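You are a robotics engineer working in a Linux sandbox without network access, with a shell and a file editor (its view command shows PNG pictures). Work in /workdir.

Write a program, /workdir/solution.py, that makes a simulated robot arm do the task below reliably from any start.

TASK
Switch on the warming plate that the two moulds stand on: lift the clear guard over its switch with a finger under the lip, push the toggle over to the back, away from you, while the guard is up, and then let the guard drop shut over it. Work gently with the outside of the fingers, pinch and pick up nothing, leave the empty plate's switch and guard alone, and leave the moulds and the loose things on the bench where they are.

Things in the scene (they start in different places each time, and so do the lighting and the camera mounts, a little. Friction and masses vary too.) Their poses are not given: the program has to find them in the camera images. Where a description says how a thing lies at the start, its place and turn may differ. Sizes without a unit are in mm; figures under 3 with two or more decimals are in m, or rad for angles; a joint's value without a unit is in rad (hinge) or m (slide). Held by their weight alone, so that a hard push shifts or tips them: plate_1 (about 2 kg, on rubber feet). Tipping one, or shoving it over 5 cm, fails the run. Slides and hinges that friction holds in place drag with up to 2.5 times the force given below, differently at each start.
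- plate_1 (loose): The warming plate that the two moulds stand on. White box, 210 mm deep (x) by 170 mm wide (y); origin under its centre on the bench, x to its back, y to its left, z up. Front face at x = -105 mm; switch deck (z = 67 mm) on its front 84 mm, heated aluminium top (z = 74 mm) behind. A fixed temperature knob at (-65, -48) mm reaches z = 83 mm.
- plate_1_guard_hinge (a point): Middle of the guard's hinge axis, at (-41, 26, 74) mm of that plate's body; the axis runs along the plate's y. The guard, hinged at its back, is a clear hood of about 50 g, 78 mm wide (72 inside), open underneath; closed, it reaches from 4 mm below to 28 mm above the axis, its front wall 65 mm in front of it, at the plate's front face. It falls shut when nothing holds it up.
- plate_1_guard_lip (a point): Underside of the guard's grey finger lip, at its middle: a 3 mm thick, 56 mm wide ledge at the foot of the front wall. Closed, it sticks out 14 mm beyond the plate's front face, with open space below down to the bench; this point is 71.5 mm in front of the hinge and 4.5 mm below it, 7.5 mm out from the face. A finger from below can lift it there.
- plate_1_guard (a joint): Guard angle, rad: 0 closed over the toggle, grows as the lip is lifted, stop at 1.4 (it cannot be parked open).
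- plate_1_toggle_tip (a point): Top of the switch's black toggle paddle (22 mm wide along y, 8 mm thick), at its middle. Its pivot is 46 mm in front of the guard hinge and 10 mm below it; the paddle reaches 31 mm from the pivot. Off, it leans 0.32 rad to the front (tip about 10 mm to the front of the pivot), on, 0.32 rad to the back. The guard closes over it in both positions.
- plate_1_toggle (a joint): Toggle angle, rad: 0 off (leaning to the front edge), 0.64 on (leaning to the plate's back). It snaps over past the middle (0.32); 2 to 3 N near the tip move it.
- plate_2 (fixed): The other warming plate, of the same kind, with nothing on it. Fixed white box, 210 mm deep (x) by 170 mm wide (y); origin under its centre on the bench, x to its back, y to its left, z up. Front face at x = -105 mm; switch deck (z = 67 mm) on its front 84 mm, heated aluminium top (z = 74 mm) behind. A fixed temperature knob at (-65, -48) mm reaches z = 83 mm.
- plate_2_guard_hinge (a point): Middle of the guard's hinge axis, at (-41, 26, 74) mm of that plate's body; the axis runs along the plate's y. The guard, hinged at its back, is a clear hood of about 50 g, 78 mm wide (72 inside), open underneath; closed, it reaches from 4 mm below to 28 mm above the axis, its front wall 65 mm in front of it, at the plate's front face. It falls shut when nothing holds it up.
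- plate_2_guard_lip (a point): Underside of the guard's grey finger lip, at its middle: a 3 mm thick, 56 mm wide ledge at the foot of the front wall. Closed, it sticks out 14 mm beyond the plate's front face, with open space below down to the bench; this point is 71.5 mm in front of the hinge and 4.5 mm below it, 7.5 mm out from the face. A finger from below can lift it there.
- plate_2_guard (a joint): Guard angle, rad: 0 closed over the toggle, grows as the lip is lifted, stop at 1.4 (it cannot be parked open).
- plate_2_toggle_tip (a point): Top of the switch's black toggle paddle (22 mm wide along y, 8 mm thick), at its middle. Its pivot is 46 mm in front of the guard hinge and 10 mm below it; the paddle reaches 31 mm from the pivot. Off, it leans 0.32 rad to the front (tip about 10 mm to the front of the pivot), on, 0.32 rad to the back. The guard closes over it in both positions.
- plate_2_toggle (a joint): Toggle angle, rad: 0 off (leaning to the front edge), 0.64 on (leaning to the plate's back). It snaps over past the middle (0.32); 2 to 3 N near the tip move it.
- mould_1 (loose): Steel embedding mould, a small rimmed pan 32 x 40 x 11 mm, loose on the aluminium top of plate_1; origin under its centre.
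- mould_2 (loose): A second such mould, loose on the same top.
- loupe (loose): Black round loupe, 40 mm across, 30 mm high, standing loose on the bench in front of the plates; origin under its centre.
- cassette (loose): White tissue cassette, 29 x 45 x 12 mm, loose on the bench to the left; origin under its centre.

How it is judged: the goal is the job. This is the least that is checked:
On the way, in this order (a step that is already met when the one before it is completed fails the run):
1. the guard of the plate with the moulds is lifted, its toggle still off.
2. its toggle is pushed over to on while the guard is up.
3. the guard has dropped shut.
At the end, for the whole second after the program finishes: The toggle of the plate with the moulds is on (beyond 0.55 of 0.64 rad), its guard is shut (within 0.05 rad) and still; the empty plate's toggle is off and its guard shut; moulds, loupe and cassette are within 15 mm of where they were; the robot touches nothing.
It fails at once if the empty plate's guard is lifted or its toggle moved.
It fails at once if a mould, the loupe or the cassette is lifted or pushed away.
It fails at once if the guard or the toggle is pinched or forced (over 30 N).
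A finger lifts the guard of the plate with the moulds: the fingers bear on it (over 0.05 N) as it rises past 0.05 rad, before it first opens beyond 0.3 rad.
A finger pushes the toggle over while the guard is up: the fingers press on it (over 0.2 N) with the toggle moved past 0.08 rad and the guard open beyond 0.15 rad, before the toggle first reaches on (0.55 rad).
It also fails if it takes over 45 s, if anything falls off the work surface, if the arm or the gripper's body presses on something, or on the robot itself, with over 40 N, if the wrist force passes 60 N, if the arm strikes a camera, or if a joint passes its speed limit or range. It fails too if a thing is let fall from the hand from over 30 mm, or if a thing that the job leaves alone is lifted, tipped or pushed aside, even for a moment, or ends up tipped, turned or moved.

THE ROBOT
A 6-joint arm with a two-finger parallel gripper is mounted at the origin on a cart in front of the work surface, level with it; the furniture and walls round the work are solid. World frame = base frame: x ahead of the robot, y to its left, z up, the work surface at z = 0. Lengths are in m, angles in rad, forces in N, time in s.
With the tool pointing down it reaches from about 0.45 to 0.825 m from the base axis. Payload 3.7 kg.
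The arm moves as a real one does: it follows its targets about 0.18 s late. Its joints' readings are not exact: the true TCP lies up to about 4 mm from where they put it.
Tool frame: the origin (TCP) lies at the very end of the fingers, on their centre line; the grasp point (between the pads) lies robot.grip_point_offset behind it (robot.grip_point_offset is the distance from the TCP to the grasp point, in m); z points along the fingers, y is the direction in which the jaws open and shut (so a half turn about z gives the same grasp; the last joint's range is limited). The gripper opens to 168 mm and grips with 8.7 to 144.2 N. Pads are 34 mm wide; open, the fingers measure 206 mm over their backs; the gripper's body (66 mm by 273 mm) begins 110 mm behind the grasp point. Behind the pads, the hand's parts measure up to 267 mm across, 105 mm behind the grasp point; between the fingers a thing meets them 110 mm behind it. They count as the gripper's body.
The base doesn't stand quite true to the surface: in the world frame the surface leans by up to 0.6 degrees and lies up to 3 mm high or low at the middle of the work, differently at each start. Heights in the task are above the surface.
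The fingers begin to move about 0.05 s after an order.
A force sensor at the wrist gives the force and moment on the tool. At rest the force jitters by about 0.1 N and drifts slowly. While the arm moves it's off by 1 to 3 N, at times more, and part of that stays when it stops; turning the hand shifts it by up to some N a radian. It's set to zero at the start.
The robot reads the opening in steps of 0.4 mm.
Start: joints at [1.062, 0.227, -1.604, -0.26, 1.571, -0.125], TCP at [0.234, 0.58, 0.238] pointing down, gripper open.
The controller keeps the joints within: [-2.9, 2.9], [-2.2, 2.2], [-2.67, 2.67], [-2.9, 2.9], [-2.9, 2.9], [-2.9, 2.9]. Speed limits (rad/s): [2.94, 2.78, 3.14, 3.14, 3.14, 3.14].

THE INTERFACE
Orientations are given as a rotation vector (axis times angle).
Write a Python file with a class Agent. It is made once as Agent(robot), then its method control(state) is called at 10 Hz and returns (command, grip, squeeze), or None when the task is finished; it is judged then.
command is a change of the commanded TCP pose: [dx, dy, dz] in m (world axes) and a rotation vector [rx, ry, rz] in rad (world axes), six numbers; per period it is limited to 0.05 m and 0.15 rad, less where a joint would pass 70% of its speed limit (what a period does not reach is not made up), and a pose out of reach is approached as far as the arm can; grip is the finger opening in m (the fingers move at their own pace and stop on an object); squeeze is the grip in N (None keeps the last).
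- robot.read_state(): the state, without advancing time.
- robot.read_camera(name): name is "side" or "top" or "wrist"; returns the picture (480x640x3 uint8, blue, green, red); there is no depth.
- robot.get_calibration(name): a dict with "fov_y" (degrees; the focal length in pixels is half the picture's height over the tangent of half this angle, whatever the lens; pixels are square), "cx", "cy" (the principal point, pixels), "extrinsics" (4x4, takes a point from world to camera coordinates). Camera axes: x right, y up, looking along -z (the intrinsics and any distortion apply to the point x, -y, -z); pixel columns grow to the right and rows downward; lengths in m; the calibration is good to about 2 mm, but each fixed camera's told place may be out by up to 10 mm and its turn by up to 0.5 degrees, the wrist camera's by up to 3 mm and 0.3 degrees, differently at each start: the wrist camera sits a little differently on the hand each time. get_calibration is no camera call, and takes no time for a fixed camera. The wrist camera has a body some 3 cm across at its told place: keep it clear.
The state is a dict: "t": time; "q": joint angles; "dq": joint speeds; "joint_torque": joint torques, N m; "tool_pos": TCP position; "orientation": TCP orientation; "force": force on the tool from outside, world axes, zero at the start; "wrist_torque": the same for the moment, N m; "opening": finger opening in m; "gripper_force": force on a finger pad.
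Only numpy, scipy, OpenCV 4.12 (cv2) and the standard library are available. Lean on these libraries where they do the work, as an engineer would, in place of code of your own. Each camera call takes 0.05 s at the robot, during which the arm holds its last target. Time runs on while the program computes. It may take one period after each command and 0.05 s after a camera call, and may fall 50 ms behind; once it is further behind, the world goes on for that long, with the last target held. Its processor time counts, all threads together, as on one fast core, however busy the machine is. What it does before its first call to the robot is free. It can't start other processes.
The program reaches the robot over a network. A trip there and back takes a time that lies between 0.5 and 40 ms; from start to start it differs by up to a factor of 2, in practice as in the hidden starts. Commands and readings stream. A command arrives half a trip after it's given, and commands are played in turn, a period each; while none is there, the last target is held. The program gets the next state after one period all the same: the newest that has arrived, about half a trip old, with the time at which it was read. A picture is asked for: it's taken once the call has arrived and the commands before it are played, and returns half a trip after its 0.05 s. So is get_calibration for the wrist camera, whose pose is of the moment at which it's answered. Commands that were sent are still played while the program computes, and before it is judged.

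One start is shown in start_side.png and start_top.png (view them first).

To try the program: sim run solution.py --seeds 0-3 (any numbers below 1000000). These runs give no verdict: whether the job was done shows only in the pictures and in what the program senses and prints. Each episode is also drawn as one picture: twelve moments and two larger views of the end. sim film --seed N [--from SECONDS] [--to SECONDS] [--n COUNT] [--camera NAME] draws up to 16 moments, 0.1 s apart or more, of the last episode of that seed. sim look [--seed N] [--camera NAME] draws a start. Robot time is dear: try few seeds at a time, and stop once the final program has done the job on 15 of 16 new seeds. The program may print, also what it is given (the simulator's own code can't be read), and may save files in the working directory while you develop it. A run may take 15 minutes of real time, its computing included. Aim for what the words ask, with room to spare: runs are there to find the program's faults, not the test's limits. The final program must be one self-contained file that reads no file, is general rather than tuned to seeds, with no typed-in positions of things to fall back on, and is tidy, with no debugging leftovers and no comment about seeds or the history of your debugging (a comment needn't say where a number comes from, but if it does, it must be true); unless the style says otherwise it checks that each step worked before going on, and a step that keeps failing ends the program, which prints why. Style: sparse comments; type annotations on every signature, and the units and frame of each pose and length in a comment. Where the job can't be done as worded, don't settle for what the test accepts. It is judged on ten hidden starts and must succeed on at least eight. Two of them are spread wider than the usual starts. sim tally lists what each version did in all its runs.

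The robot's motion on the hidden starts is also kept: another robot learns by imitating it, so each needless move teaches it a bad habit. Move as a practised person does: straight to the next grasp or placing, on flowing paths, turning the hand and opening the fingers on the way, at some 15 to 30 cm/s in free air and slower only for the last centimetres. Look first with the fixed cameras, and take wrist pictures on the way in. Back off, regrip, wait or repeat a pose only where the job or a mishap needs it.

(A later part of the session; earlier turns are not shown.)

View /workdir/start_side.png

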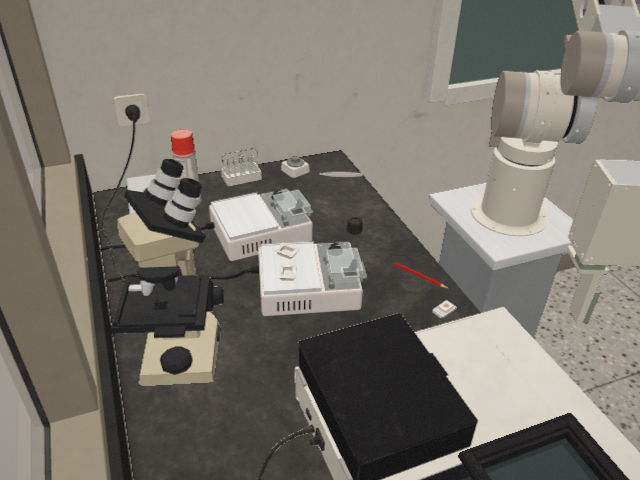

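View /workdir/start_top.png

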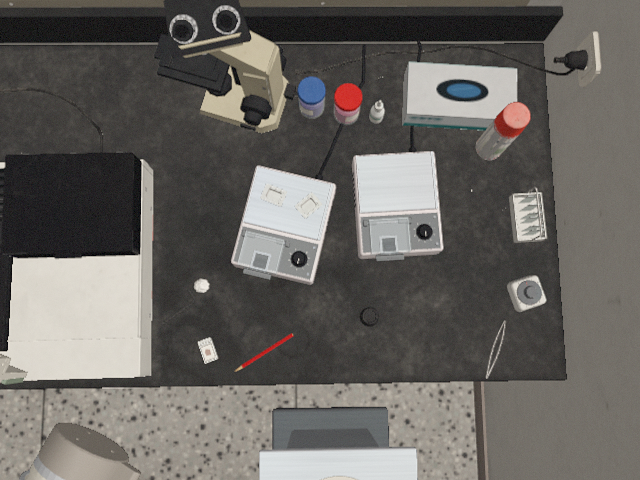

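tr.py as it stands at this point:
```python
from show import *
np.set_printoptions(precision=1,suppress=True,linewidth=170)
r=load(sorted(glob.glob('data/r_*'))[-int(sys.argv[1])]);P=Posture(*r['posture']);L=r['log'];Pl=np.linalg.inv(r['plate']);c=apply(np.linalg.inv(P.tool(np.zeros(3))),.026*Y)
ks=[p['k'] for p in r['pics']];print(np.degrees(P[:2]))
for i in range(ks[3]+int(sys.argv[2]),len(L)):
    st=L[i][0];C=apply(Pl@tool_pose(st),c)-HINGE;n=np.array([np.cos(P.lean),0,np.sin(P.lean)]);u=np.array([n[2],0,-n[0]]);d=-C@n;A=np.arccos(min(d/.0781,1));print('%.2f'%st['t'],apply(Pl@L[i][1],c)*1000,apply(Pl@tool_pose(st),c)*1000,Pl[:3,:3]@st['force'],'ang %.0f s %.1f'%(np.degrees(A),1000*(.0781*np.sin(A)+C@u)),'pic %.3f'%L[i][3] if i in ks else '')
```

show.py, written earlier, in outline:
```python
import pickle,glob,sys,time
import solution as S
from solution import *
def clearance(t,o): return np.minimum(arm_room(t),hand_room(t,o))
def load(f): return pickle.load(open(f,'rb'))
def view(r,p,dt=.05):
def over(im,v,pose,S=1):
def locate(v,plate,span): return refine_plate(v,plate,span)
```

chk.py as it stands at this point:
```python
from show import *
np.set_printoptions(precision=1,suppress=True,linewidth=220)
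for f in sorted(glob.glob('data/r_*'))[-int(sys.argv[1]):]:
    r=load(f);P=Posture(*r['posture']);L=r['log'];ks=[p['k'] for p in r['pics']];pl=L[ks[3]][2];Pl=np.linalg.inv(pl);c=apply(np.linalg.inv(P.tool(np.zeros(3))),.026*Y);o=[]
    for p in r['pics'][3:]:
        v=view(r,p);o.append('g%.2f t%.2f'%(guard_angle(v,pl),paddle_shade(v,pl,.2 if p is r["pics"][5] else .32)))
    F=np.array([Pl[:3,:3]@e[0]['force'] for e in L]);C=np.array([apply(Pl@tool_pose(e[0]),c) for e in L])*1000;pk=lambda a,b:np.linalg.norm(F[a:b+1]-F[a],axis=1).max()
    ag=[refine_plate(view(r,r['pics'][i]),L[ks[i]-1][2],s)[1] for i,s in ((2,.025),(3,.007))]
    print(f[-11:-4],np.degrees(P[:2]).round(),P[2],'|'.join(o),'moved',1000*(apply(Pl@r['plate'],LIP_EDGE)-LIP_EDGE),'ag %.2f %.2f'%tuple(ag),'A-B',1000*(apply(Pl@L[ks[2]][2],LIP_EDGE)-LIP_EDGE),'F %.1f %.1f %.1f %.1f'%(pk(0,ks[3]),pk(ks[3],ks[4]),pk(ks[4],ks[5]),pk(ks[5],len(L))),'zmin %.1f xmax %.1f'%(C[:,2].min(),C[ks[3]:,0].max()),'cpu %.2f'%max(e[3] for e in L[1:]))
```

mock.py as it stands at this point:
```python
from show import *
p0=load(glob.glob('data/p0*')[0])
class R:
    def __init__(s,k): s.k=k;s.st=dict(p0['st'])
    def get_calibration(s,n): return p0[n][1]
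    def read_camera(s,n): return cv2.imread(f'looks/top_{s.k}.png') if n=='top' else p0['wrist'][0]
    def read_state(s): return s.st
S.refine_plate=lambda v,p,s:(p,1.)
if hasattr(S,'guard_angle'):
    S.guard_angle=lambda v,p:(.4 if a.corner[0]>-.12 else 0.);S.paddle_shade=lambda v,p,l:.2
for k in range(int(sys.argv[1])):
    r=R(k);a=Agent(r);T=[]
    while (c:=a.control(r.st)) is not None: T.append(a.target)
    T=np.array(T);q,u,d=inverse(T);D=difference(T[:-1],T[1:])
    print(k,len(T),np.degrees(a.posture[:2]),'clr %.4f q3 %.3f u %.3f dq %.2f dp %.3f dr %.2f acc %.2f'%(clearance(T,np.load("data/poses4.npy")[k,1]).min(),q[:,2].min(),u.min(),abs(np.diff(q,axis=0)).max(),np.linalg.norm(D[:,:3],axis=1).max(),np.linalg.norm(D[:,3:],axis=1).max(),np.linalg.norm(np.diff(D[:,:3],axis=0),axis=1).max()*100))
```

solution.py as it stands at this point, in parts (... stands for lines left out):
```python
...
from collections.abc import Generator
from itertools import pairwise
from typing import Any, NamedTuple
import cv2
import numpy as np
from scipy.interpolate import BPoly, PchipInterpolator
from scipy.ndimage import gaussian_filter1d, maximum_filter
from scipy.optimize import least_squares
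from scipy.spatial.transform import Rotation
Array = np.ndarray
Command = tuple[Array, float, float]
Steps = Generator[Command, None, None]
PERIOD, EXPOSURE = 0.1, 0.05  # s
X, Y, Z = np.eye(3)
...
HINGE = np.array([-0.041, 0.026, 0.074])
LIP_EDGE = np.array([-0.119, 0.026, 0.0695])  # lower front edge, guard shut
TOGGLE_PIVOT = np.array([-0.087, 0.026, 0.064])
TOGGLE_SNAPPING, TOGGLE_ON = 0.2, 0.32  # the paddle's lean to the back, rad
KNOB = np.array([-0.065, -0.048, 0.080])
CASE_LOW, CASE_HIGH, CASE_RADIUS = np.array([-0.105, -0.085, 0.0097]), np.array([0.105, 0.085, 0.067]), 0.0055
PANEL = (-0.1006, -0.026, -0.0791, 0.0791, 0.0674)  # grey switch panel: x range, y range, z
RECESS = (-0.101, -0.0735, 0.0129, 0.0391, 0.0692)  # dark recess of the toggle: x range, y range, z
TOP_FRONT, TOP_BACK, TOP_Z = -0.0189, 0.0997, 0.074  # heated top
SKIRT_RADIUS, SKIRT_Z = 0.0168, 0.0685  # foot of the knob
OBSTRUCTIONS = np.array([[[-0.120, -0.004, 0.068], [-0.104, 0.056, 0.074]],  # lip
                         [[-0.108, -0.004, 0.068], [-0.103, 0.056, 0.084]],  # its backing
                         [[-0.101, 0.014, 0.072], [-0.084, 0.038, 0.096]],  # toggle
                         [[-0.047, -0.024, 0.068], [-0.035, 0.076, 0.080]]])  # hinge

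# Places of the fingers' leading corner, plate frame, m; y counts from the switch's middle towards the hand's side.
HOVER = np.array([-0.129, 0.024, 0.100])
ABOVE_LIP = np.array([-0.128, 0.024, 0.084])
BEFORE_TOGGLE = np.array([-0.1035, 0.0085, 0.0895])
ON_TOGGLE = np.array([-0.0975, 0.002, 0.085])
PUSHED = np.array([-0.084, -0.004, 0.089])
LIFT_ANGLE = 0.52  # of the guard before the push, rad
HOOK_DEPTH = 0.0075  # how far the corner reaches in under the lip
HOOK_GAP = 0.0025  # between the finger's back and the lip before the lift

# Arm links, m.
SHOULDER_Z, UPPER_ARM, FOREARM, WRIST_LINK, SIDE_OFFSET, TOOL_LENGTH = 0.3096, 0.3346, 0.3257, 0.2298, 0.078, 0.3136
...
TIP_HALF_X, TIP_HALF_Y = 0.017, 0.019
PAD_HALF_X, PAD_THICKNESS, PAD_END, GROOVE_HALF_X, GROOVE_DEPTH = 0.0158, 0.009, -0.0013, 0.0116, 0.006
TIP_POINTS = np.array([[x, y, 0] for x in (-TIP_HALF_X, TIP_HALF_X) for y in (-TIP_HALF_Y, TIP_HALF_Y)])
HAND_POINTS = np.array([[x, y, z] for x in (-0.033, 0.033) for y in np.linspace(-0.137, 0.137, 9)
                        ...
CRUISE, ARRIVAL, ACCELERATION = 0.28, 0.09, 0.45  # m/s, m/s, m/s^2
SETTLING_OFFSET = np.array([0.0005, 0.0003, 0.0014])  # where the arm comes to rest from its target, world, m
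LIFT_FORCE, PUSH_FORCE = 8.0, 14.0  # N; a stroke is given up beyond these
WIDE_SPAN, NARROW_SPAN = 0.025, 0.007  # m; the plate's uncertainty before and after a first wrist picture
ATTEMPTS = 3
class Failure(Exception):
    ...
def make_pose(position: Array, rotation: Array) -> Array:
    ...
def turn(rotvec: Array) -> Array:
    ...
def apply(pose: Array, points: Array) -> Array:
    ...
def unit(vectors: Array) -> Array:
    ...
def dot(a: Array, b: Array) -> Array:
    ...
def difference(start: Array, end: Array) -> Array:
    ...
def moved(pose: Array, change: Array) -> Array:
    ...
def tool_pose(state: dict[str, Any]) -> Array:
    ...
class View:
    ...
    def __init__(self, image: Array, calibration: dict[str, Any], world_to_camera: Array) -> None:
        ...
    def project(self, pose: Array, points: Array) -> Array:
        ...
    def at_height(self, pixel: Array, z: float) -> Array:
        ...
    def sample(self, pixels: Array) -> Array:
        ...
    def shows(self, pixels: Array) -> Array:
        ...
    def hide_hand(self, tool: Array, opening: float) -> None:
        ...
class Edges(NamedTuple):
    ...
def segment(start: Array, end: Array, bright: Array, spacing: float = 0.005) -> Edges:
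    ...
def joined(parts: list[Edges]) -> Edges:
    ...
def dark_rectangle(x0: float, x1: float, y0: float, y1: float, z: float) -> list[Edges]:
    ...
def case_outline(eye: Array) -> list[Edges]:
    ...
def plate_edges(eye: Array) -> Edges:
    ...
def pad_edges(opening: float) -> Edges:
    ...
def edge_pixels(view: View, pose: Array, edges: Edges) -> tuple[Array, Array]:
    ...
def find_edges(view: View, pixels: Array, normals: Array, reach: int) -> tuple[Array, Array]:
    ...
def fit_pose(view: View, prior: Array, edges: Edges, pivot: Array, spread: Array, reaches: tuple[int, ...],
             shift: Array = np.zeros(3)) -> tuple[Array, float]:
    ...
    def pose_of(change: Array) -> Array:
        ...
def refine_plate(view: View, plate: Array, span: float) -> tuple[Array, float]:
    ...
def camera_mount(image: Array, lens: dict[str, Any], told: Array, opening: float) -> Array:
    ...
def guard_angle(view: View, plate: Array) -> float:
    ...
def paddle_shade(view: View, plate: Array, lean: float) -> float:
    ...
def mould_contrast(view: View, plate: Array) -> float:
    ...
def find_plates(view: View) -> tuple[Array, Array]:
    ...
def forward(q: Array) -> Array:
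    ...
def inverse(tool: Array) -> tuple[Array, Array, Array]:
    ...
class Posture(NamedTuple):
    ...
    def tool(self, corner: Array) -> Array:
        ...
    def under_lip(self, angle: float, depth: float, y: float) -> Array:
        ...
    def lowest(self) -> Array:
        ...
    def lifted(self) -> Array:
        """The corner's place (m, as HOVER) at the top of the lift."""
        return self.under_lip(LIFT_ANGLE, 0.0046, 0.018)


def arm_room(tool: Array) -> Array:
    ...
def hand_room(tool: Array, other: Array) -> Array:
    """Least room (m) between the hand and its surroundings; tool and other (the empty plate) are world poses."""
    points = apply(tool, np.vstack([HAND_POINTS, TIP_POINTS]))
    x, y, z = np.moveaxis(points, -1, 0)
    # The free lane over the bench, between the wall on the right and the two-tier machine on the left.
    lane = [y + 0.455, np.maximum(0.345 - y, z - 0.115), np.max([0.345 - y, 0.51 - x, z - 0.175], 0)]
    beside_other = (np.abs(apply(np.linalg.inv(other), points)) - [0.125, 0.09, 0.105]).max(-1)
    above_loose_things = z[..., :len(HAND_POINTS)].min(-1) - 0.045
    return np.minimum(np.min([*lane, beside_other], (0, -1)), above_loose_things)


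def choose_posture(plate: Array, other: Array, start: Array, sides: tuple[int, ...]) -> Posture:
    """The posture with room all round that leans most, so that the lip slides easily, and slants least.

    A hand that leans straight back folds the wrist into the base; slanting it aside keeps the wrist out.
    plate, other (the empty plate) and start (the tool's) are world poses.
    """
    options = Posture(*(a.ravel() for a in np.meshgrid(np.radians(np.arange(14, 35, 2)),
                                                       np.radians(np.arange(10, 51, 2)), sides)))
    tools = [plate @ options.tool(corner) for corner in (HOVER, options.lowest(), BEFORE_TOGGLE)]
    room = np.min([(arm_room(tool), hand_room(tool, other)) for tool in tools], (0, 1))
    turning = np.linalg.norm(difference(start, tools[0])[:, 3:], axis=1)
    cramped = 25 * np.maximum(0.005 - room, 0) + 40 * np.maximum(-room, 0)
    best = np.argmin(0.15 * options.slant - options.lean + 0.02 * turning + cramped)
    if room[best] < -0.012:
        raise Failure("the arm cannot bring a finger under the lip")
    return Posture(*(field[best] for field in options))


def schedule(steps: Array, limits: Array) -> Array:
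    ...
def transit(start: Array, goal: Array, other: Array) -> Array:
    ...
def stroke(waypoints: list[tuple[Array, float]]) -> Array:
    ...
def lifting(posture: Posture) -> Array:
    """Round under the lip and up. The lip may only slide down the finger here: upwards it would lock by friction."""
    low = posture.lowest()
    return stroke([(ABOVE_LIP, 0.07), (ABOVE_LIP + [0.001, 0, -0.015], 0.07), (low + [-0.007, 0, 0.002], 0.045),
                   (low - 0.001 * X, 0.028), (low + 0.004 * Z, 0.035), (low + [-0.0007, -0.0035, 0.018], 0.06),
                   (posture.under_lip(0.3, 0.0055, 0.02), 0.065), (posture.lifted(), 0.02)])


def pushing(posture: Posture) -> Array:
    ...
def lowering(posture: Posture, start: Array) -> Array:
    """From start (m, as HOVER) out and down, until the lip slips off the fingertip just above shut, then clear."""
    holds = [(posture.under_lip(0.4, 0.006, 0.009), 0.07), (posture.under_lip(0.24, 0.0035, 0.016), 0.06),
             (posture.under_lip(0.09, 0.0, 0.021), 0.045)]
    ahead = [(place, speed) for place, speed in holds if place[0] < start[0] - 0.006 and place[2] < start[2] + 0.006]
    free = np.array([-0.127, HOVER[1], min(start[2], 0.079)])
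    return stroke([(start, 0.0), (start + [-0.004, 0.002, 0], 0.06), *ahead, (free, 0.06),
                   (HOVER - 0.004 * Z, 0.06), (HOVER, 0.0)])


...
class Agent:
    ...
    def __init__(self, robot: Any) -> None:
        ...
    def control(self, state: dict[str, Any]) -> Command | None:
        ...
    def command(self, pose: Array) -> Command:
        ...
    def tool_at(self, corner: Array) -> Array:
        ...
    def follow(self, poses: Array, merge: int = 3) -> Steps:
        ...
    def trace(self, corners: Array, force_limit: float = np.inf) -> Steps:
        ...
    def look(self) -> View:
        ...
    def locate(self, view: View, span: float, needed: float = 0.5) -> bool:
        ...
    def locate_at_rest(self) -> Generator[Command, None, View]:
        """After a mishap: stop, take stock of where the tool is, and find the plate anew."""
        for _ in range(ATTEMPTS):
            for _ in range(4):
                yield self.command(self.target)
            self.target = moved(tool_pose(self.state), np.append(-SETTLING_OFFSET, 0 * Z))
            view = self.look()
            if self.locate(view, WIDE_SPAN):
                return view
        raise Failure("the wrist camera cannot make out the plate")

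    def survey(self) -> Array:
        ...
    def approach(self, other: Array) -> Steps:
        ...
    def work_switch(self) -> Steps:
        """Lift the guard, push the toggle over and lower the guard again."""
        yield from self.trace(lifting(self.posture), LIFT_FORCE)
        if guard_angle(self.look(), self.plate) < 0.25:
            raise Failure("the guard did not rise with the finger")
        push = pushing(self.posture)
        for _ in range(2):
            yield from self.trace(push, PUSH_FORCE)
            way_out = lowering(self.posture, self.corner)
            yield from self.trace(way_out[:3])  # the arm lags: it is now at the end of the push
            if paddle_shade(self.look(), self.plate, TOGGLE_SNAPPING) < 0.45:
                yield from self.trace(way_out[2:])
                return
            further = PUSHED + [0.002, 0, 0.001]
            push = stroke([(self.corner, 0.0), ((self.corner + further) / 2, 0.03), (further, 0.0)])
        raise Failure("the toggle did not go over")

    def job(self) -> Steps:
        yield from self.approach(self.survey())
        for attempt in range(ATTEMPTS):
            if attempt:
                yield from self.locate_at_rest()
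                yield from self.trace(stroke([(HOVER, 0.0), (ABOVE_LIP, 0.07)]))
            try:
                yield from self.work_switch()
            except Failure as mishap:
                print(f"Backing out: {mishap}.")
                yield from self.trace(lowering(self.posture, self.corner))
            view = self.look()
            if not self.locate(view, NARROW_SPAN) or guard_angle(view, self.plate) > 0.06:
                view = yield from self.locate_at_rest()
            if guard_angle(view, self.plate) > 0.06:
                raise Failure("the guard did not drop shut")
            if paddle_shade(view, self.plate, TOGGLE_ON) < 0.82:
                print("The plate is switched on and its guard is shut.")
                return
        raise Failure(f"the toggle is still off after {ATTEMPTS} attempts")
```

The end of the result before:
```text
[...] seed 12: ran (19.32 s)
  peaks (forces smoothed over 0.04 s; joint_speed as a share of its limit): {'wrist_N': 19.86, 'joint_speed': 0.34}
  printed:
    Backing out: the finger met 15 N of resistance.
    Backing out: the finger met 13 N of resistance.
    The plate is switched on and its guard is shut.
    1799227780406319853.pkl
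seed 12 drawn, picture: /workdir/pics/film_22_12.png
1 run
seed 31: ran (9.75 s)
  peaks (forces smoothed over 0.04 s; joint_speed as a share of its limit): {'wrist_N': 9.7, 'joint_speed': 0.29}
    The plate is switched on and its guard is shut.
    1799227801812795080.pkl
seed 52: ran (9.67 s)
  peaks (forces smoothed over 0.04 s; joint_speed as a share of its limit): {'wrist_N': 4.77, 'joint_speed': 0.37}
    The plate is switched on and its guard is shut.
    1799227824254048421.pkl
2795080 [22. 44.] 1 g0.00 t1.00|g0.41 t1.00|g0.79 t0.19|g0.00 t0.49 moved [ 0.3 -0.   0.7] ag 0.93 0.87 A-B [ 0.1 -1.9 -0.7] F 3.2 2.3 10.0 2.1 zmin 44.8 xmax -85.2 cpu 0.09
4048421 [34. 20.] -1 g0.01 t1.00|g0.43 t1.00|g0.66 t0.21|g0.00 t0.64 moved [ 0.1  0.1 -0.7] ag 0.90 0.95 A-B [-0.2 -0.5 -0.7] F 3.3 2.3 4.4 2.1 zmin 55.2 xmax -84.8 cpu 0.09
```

```bash
cd /workdir; python3 tr.py 2 17 | head -24; python3 tr.py 3 4 | head -32
```

```text
[22. 44.]
5.37 [-109.1   44.4   89.9] [-111.5   46.2   77.3] [-0.2  0.4 -1.1] ang 35 s 15.1 
5.47 [-107.9   44.    93.1] [-111.1   45.7   82.8] [-0.5  0.5 -0.2] ang 38 s 13.5 
5.57 [-107.    43.6   95.4] [-110.1   45.1   87.4] [-0.9  1.  -0.5] ang 41 s 12.8 
5.67 [-106.9   41.9   93.8] [-108.8   44.6   91. ] [-0.6  1.2 -0.8] ang 44 s 12.7 pic 0.017
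5.83 [-106.4   39.5   91.8] [-107.3   44.    94.9] [-0.2  1.1 -0.2] ang 47 s 12.6 
5.92 [-105.3   36.6   89.3] [-106.4   43.4   95.5] [-2.8  1.6  0.1] ang 48 s 13.3 
6.03 [-103.7   33.1   86.6] [-105.6   41.8   94.6] [-0.6  0.4 -0.5] ang 48 s 14.9 
6.12 [-101.3   30.2   84.2] [-105.4   39.    91.7] [-0.7  1.1 -1.2] ang 47 s 16.7 
6.22 [-98.6  27.9  82.9] [-104.5   35.8   88.8] [-0.8  1.1 -0.2] ang 47 s 19.5 
6.33 [-95.6  26.2  83.3] [-103.    32.7   85.8] [-8.6  5.1  3.7] ang 47 s 23.1 
6.42 [-92.7  24.9  84.2] [-101.6   29.6   83. ] [-2.3  1.7 -1. ] ang 47 s 26.5 
6.53 [-90.   23.9  85.3] [-99.3  27.1  82. ] [-3.5  1.6 -0.6] ang 49 s 29.9 
6.62 [-87.3  22.7  86.1] [-95.7  25.8  83.3] [-5.7  2.3  0. ] ang 53 s 33.1 
6.72 [-85.4  21.9  86.7] [-92.3  24.9  84.9] [-3.7  2.9 -1.6] ang 56 s 35.5 
6.83 [-84.7  21.6  86.9] [-89.2  24.   86.3] [-1.7  1.1 -1.3] ang 59 s 37.5 
6.92 [-86.6  22.5  86.9] [-86.7  22.9  87.2] [-1.1  0.5 -0.8] ang 61 s 39.2 
7.03 [-91.6  25.1  86.8] [-85.5  22.1  87.5] [-0.6  0.6 -0.7] ang 62 s 40.1 
7.12 [-97.4  27.7  86.2] [-85.6  22.1  87.5] [ 0.8  0.4 -0.8] ang 62 s 40.0 pic 0.008
7.29 [-103.3   30.6   85.1] [-89.9  24.4  87.7] [ 0.2 -0.2  0.2] ang 59 s 35.9 
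7.39 [-108.9   34.3   83.5] [-93.7  26.3  87.5] [-0.5  0.6 -0.1] ang 56 s 32.4 
7.49 [-112.7   38.6   80. ] [-99.   28.8  86.7] [-0.6  1.2 -0.7] ang 51 s 27.4 
7.59 [-116.    42.7   76.6] [-104.4   32.2   85.5] [ 0.5  0.  -0.9] ang 46 s 21.6 
7.69 [-119.2   46.2   74.5] [-108.8   36.3   83.5] [ 0.  -0.1 -0.2] ang 41 s 16.6 
[30. 32.]
4.06 [-140.6    2.7   52.3] [-144.1    2.9   68.7] [-0.6  1.5  0.7] ang 0 s -47.0 
4.16 [-136.8    2.9   50.3] [-144.1    1.5   62.7] [-0.4  0.5  0.2] ang 0 s -41.7 
4.26 [-133.5    3.1   49.5] [-142.6    1.1   57.1] [ 0.2  1.  -0.2] ang 0 s -36.2 
4.36 [-132.6    3.1   52.4] [-140.3    2.3   52.8] [ 0.4  1.  -0.7] ang 0 s -31.3 
4.46 [-132.6    3.4   56. ] [-137.2    3.2   50.7] [0.1 1.  0.4] ang 0 s -27.9 
4.56 [-132.9    4.7   60.2] [-134.8    3.9   51. ] [0.2 0.6 0. ] ang 0 s -26.9 
4.66 [-133.3    6.3   65.2] [-133.3    3.9   53.9] [ 0.3  0.5 -0.7] ang 0 s -28.7 
4.76 [-133.3    6.8   71.1] [-132.8    4.1   58.2] [0.7 1.  0.1] ang 0 s -32.2 
4.86 [-132.9    7.    77.3] [-132.7    5.1   63. ] [-0.1  0.2  0.4] ang 0 s -36.3 
4.96 [-132.3    7.3   83.6] [-132.9    6.1   68.2] [0.2 1.6 0.3] ang 0 s -40.9 
5.06 [-131.1    7.9   89. ] [-132.6    6.6   74.1] [0.2 1.1 0.1] ang 0 s -45.9 
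5.16 [-129.8    8.5   93.3] [-132.     6.8   80.4] [-0.1  1.2  0.7] ang 14 s -31.6 
5.26 [-128.6    9.    96.6] [-131.     7.    86.5] [0.8 0.4 0.9] ang 23 s -25.0 
5.36 [-127.7    9.4   98.8] [-129.9    7.6   91.4] [0.6 0.6 0.7] ang 29 s -21.7 
5.46 [-127.7   10.7   97. ] [-129.     8.6   94.8] [-0.2  0.2  0.4] ang 33 s -19.9 pic 0.011
5.62 [-127.5   12.3   94.7] [-127.6    9.6   98.4] [0.4 0.8 0.3] ang 36 s -18.1 
5.72 [-126.9   14.5   92. ] [-127.1    9.8   98.7] [0.1 0.5 0.4] ang 37 s -17.3 
5.83 [-126.    17.2   89.1] [-126.7   10.8   97.4] [0.4 0.2 1.2] ang 37 s -16.4 
5.92 [-124.5   20.6   86.2] [-126.8   13.    94.6] [0.7 0.9 0.8] ang 35 s -15.9 
6.03 [-122.2   23.4   83.9] [-126.3   15.6   91.6] [0.  0.7 0.1] ang 34 s -14.6 
6.12 [-119.6   25.8   83. ] [-125.1   18.6   88.7] [-0.1 -0.1  1.1] ang 33 s -12.3 
6.22 [-116.8   27.6   83.4] [-123.5   21.7   86. ] [-0.5  0.8  0.3] ang 33 s -9.1 
6.33 [-114.1   28.9   84.4] [-121.4   24.6   84. ] [-0.1 -0.1 -0.3] ang 34 s -5.1 
6.42 [-111.4   30.1   85.4] [-118.9   26.9   83.5] [ 0.5  0.1 -0.6] ang 37 s -0.6 
6.53 [-108.9   31.3   86.2] [-116.4   28.6   83.9] [-3.8 -3.7  0.6] ang 39 s 3.4 
6.62 [-107.1   32.2   86.8] [-114.6   29.8   83.9] [-8.8 -3.   1.5] ang 41 s 6.0 
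6.72 [-106.5   32.5   86.9] [-112.6   31.1   84.2] [-9.7 -1.5  2.3] ang 43 s 8.9 
6.83 [-108.1   31.6   87. ] [-110.5   32.3   84.8] [-9.7 -1.1  2. ] ang 45 s 11.6 
6.92 [-112.8   28.9   87. ] [-109.2   33.1   85.1] [-8.7 -1.1  2.1] ang 47 s 13.1 
7.03 [-112.3   29.1   87. ] [-109.3   33.2   85.2] [-4.8 -1.6  1.3] ang 47 s 13.0 pic 0.007
7.18 [-110.9   29.8   87.2] [-111.    31.1   87.2] [-0.9  0.2  1. ] ang 46 s 9.9 
Exception ignored on flushing sys.stdout:
BrokenPipeError: [Errno 32] Broken pipe
```

```bash
cd /workdir; python3 - <<'E'
s=open('solution.py').read()
def rep(a,b):
    global s
    assert s.count(a)==1,a;s=s.replace(a,b)
rep("-0.129, 0.024, 0.100","-0.129, 0.027, 0.100");rep("-0.128, 0.024, 0.084","-0.128, 0.027, 0.084")
rep("[-0.1035, 0.0085, 0.0895]","[-0.1035, 0.0115, 0.0905]");rep("[-0.0975, 0.002, 0.085]","[-0.0975, 0.002, 0.087]");rep("[-0.084, -0.004, 0.089]","[-0.084, -0.006, 0.090]")
rep("(0.3, 0.0055, 0.02)","(0.3, 0.0055, 0.0235)");rep("0.0046, 0.018)","0.0046, 0.022)");rep("(0.4, 0.006, 0.009)","(0.4, 0.006, 0.011)");rep("0.0035, 0.016)","0.0035, 0.019)");rep("(0.09, 0.0, 0.021)","(0.09, 0.0, 0.024)")
rep(".min(-1) - 0.045",".min(-1) - 0.04")
rep("""        if guard_angle(self.look(), self.plate) < 0.25:
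""","""        view = self.look()
        self.locate(view, 2 * NARROW_SPAN)
        if guard_angle(view, self.plate) < 0.25:
""")
open('solution.py','w').write(s)
open('low.py','w').write(s.replace("np.arange(14, 35, 2)","np.arange(14, 19, 2)")+open('dev_tail.py').read())
E
cat > lf.py <<'E'
from show import *
for f in sorted(glob.glob('data/r_*'))[3:]:
    r=load(f);pl=r['log'][r['pics'][3]['k']][2];v=view(r,r['pics'][4]);o=[]
    for e in (0,-.011,.009):
        p,a=refine_plate(v,pl@make_pose(e*X,np.eye(3)),.014);o.append('%s %.2f g%.2f'%((1000*(apply(np.linalg.inv(pl)@p,LIP_EDGE)-LIP_EDGE)).round(1),a,guard_angle(v,p)))
    print(*o,sep=' | ')
E
python3 lf.py; python3 mock.py 46 | grep clr | awk '$6<0.002 || $3!="[34."'; cat solution.py dev_tail.py > dev.py; sim run dev.py --seeds 31 | grep -v drawn;sim run low.py --seeds 0 | grep -v drawn; python3 chk.py 2; python3 tr.py 2 19 2>/dev/null| head -16;  python3 tr.py 1 8 2>/dev/null| head -30
```

```text
[0.3 0.1 0.9] 0.93 g0.28 | [0.3 0.1 0.9] 0.89 g0.26 | [0.3 0.1 0.9] 0.93 g0.28
[ 0.2 -0.3  0.6] 0.93 g0.56 | [ 0.2 -0.3  0.6] 0.92 g0.56 | [ 0.2 -0.2  0.6] 0.93 g0.56
[ 0.1 -0.2 -0.1] 0.91 g0.58 | [ 0.1 -0.2 -0.1] 0.92 g0.58 | [ 0.1 -0.2 -0.1] 0.91 g0.58
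[-0.3 -0.2  0.1] 0.87 g0.58 | [-0.3 -0.2  0.1] 0.87 g0.58 | [-0.3 -0.2  0.1] 0.87 g0.58
[-0.2 -0.3  0.3] 0.93 g0.58 | [-0.2 -0.3  0.3] 0.93 g0.58 | [-0.2 -0.3  0.3] 0.93 g0.58
[-0.2 -0.2 -0.1] 0.85 g0.58 | [-0.2 -0.2 -0.1] 0.85 g0.58 | [-0.2 -0.2 -0.1] 0.85 g0.58
[-0.3 -0.2  0.1] 0.82 g0.59 | [-0.3 -0.2  0.1] 0.82 g0.59 | [-0.3 -0.2  0.1] 0.81 g0.59
[ 0.1 -0.1  0.8] 0.94 g0.40 | [ 0.1 -0.1  0.9] 0.90 g0.40 | [ 0.1 -0.1  0.8] 0.94 g0.40
[ 0.3 -0.1  0.8] 0.90 g0.43 | [ 0.3 -0.1  0.8] 0.87 g0.43 | [ 0.3 -0.2  0.8] 0.90 g0.43
[0.  0.  0.7] 0.92 g0.41 | [0.  0.  0.7] 0.92 g0.41 | [0.  0.  0.7] 0.92 g0.41
[-0.  -0.2 -0.1] 0.92 g0.43 | [-0.  -0.2 -0.1] 0.93 g0.43 | [-0.  -0.2 -0.1] 0.92 g0.43
[ 0.2 -0.   0.8] 0.91 g0.43 | [0.2 0.  0.8] 0.91 g0.43 | [ 0.2 -0.   0.8] 0.91 g0.43
[0.7 0.  0.9] 0.94 g0.40 | [ 0.6 -0.   1. ] 0.93 g0.40 | [ 0.7 -0.   1. ] 0.93 g0.40
[11.1 -9.7  0.7] 0.93 g0.00 | [11.  -9.9  1.1] 0.92 g0.00 | [11.  -9.7  0.8] 0.93 g0.00
[0.3 0.1 0.8] 0.92 g0.40 | [0.2 0.1 0.8] 0.92 g0.40 | [0.3 0.1 0.8] 0.92 g0.40
[ 0.  -0.  -0.1] 0.90 g0.43 | [ 0.  -0.  -0.1] 0.90 g0.43 | [ 0.  -0.  -0.1] 0.90 g0.43
4 85 [34. 10.] clr -0.0064 q3 -2.664 u 0.151 dq 0.09 dp 0.028 dr 0.09 acc 0.70
8 71 [30. 38.] clr 0.0062 q3 -2.618 u 0.171 dq 0.13 dp 0.028 dr 0.07 acc 0.61
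12 80 [32. 34.] clr -0.0005 q3 -2.645 u 0.157 dq 0.09 dp 0.028 dr 0.13 acc 0.64
25 71 [32. 10.] clr 0.0091 q3 -2.470 u 0.217 dq 0.10 dp 0.028 dr 0.04 acc 0.59
26 76 [30. 38.] clr 0.0062 q3 -2.622 u 0.164 dq 0.10 dp 0.028 dr 0.13 acc 0.53
28 72 [32. 10.] clr 0.0091 q3 -2.297 u 0.270 dq 0.08 dp 0.028 dr 0.04 acc 0.61
31 79 [28. 42.] clr 0.0054 q3 -2.608 u 0.174 dq 0.11 dp 0.028 dr 0.05 acc 0.60
32 82 [30. 30.] clr 0.0023 q3 -2.630 u 0.167 dq 0.10 dp 0.028 dr 0.04 acc 0.61
36 75 [30. 40.] clr 0.0035 q3 -2.618 u 0.163 dq 0.10 dp 0.028 dr 0.13 acc 0.55
seed 31: ran (9.85 s, 0.1 s of it while the program computed)
  peaks (forces smoothed over 0.04 s; joint_speed as a share of its limit): {'wrist_N': 4.53, 'joint_speed': 0.28}
  printed:
    The plate is switched on and its guard is shut.
    1799227894250220334.pkl
1 run
seed 0: ran (9.69 s)
  peaks (forces smoothed over 0.04 s; joint_speed as a share of its limit): {'wrist_N': 10.45, 'joint_speed': 0.34}
  printed:
    The plate is switched on and its guard is shut.
    1799227920341344355.pkl
1 run
0220334 [24. 46.] 1 g0.00 t1.00|g0.41 t1.01|g0.78 t0.19|g0.00 t0.49 moved [0.  0.2 0.7] ag 0.92 0.84 A-B [ 0.1 -2.1 -0.7] F 3.2 2.0 5.0 2.2 zmin 46.8 xmax -85.0 cpu 0.10
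1344355 [18. 10.] -1 g0.00 t1.00|g0.40 t1.00|g0.80 t0.16|g0.00 t0.63 moved [ 0.3  0.4 -0.2] ag 0.96 0.98 A-B [-0.  0. -1.] F 7.0 2.4 10.7 1.8 zmin 38.6 xmax -85.1 cpu 0.10
[24. 46.]
5.52 [-106.5   45.8   95.1] [-108.5   48.2   92.1] [-0.5  0.9 -0.6] ang 46 s 12.1 pic 0.101
5.72 [-105.9   43.6   93.5] [-106.8   47.6   96.4] [-0.3  0.9  0. ] ang 49 s 11.9 
5.83 [-105.    40.7   91.5] [-106.1   47.2   96.7] [-1.4  1.3  0.2] ang 50 s 12.6 
5.92 [-103.7   37.    89.3] [-105.3   45.7   95.9] [-1.2  1.1 -0.9] ang 50 s 14.0 
6.03 [-101.8   33.2   87.4] [-105.    43.1   93.6] [-0.8  0.3 -1. ] ang 50 s 15.6 
6.12 [-99.6  29.8  86.2] [-104.2   39.8   91.3] [-1.   1.4 -1. ] ang 49 s 17.9 
6.22 [-97.2  27.2  85.8] [-102.9   36.2   89. ] [-0.4  1.1 -0.5] ang 50 s 20.7 
6.33 [-94.5  25.2  86.2] [-101.3   32.5   87. ] [-0.7  0.5 -0.4] ang 50 s 23.7 
6.42 [-91.7  23.7  86.9] [-99.4  29.2  85.7] [-0.9  1.2 -1.1] ang 51 s 26.7 
6.53 [-89.   22.4  87.7] [-97.6  26.5  85.2] [-1.7  0.9 -1.4] ang 53 s 28.9 
6.62 [-86.5  21.   88.3] [-94.7  24.9  86.1] [-5.   2.7 -0. ] ang 56 s 31.5 
6.72 [-84.8  19.9  88.7] [-91.4  23.8  87.4] [-3.1  2.5 -1.2] ang 59 s 34.0 
6.83 [-84.2  19.6  88.8] [-88.4  22.4  88.5] [-1.2  0.9 -1.1] ang 61 s 36.0 
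6.92 [-86.   20.4  88.8] [-86.1  21.   89.2] [-0.9  0.4 -0.8] ang 63 s 37.6 
7.03 [-90.6  23.   88.8] [-85.   20.1  89.2] [-0.6  0.6 -0.8] ang 64 s 38.5 
[18. 10.]
4.18 [-113.1   -1.8   37.2] [-122.1   -1.7   44.5] [ 0.3 -5.2 -0.7] ang 0 s 3.0 
4.28 [-112.3   -1.8   40.2] [-119.4   -1.8   40.4] [ 0.2 -4.6 -1.1] ang 0 s 7.7 
4.38 [-112.3   -1.4   43.9] [-116.    -1.7   38.8] [-0.5 -4.4 -1.2] ang 0 s 10.3 
4.48 [-112.6    0.    48.2] [-113.7   -1.8   39.1] [ 0.6 -4.4 -0.9] ang 0 s 10.8 
4.58 [-112.9    1.6   53.3] [-112.9   -1.7   41.4] [ 0.4 -4.6 -1.1] ang 0 s 8.8 
4.68 [-112.9    1.7   59.4] [-111.8   -0.9   46.1] [ 0.2 -5.9 -0.1] ang 14 s 23.0 
4.78 [-112.6    1.7   65.6] [-111.5    0.7   51.1] [-0.7 -6.  -1.2] ang 18 s 24.5 
4.88 [-112.3    1.8   72. ] [-112.1    1.9   56.1] [ 0.3 -4.9 -0.7] ang 20 s 22.3 
4.98 [-111.6    1.8   78.4] [-112.3    2.2   61.8] [ 0.7 -4.7 -0.5] ang 23 s 20.7 
5.08 [-110.4    2.2   83.7] [-112.1    2.3   68. ] [ 0.1 -4.7 -1.5] ang 27 s 19.3 
5.18 [-109.1    2.6   87.9] [-111.8    2.5   74.3] [-0.2 -5.9 -1. ] ang 31 s 17.6 
5.28 [-107.9    3.    91.2] [-111.5    2.6   79.9] [ 0.6 -4.9 -0.8] ang 33 s 15.6 
5.38 [-107.1    3.3   93.5] [-110.7    2.7   84.5] [-0.1 -4.4 -0.4] ang 36 s 14.6 
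5.48 [-106.7    5.5   92.6] [-109.2    3.    88.5] [-0.6 -5.8 -0.3] ang 39 s 14.6 pic 0.056
5.65 [-106.     8.5   91.3] [-107.3    3.4   93. ] [-0.9 -5.   0.2] ang 43 s 14.6 
5.75 [-104.7   12.4   89.8] [-106.6    3.7   93.5] [ -8.9 -10.9   4.3] ang 44 s 15.3 
5.85 [-102.9   16.6   88. ] [-106.     5.7   92.9] [-0.7 -5.8 -0.2] ang 44 s 16.4 
5.95 [-100.7   20.1   86.5] [-105.     9.1   91.6] [-0.1 -5.8  0.3] ang 45 s 18.4 
6.05 [-98.3  23.1  85.8] [-104.    13.1   89.6] [-1.3 -5.6  0.1] ang 45 s 21.0 
6.15 [-95.6  25.2  86.1] [-102.5   17.2   87.8] [-1.7 -5.5  0.5] ang 46 s 24.1 
6.25 [-92.7  26.8  86.8] [-100.3   20.7   86.8] [-2.3 -5.9  0.4] ang 48 s 27.4 
6.35 [-89.9  28.2  87.6] [-97.8  23.4  86.3] [-1.7 -5.4  0.6] ang 50 s 30.5 
6.45 [-87.2  29.7  88.2] [-95.1  25.3  86.6] [-4.  -7.   0.4] ang 52 s 33.2 
6.55 [-85.4  30.8  88.6] [-92.1  26.9  87.6] [-2.7 -7.1 -0.5] ang 55 s 35.6 
6.65 [-84.8  31.2  88.8] [-89.1  28.6  88.7] [-0.2 -5.4 -0.4] ang 58 s 37.6 
6.75 [-86.5  30.4  88.8] [-86.7  30.   89.3] [-0.  -4.7  0.1] ang 60 s 39.1 
6.85 [-91.1  27.8  88.6] [-85.4  30.9  89.5] [ 0.4 -4.5 -0.2] ang 61 s 40.1 
6.95 [-96.1  24.7  87.4] [-85.5  30.9  89.3] [ 0.5 -4.   0.4] ang 61 s 40.1 pic 0.020
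7.12 [-101.    21.3   85.3] [-89.9  28.9  88.5] [ 0.1 -4.  -0.2] ang 57 s 36.9
```

```bash
cd /workdir; sed -i 's/0.0046, 0.022)/0.004, 0.019)/; s/\[-0.1035, 0.0115, 0.0905\]/[-0.1035, 0.0108, 0.0905]/' solution.py; cat > w.py <<'E'
from show import *
A=np.load('data/poses4.npy');T0=tool_pose(load(glob.glob('data/p0*')[0])['st'])
for k,(p,o) in enumerate(A):
    P=choose_posture(p,o,T0,(1,-1));C=np.vstack([lifting(P),pushing(P),lowering(P,PUSHED)]);w=p@P.tool(C);a=arm_room(w);h=hand_room(w,o);tr=transit(T0,p@P.tool(HOVER),o)
    if min(a.min(),h.min(),arm_room(tr).min())<0.001 or P.lean<.44: print(k,np.degrees(P[:2]),P[2],'arm %.4f'%a.min(),C[a.argmin()],'hand %.4f'%h.min(),C[h.argmin()],'tr %.4f %.4f'%(arm_room(tr).min(),hand_room(tr,o).min()),'q3 %.3f'%inverse(w)[0][:,2].min())
E
python3 w.py
```

```text
4 [34. 10.] -1 arm -0.0060 [-0.084 -0.006  0.09 ] hand 0.0227 [-0.1121  0.027   0.0545] tr 0.0209 0.0658 q3 -2.662
12 [32. 34.] -1 arm -0.0001 [-0.1254  0.027   0.0637] hand 0.0080 [-0.1122  0.027   0.0532] tr 0.0102 0.0548 q3 -2.644
80 [32. 32.] -1 arm -0.0000 [-0.1271  0.027   0.0701] hand 0.0103 [-0.1122  0.027   0.0532] tr 0.0065 0.0572 q3 -2.644
134 [32. 32.] -1 arm -0.0008 [-0.1254  0.027   0.0637] hand 0.0103 [-0.1122  0.027   0.0532] tr 0.0068 0.0572 q3 -2.646
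141 [34. 26.] -1 arm 0.0006 [-0.1272  0.027   0.0703] hand 0.0116 [-0.1121  0.027   0.0545] tr 0.0050 0.0571 q3 -2.642
```

```bash
cd /workdir; python3 - <<'E'
s=open('solution.py').read()
a="    tools = [plate @ options.tool(corner) for corner in (HOVER, options.lowest(), BEFORE_TOGGLE)]"
assert a in s
s=s.replace(a,"    extremes = (HOVER, BESIDE_LIP, options.lowest(), BEFORE_TOGGLE, PUSHED)\n    tools = [plate @ options.tool(corner) for corner in extremes]")
s=s.replace("BEFORE_TOGGLE = ","BESIDE_LIP = np.array([-0.127, 0.027, 0.069])\nBEFORE_TOGGLE = ",1).replace("(ABOVE_LIP + [0.001, 0, -0.015], 0.07)","(BESIDE_LIP, 0.07)")
open('solution.py','w').write(s)
E
python3 w.py; python3 mock.py 2 | tail -1; sim run solution.py --seeds 1000-1003
```

```text
1 89 [34. 20.] clr 0.0062 q3 -2.384 u 0.244 dq 0.08 dp 0.028 dr 0.05 acc 0.61
seed 1000: ran (10.29 s, 0.19 s of it while the program computed)
  peaks (forces smoothed over 0.04 s; joint_speed as a share of its limit): {'wrist_N': 4.71, 'joint_speed': 0.44}
  printed:
    The plate is switched on and its guard is shut.
seed 1001: ran (9.77 s, 0.22 s of it while the program computed)
  peaks (forces smoothed over 0.04 s; joint_speed as a share of its limit): {'wrist_N': 4.34, 'joint_speed': 0.35}
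  printed:
    The plate is switched on and its guard is shut.
seed 1002: ran (9.38 s)
  peaks (forces smoothed over 0.04 s; joint_speed as a share of its limit): {'wrist_N': 3.69, 'joint_speed': 0.35}
  printed:
    The plate is switched on and its guard is shut.
seed 1003: ran (9.53 s, 0.16 s of it while the program computed)
  peaks (forces smoothed over 0.04 s; joint_speed as a share of its limit): {'wrist_N': 4.82, 'joint_speed': 0.34}
  printed:
    The plate is switched on and its guard is shut.
seed 1000 drawn, picture: /workdir/pics/film_30_1000.png
seed 1001 drawn, picture: /workdir/pics/film_30_1001.png
seed 1002 drawn, picture: /workdir/pics/film_30_1002.png
seed 1003 drawn, picture: /workdir/pics/film_30_1003.png
4 run
```

View /workdir/pics/film_30_1000.png

View /workdir/pics/film_30_1002.png

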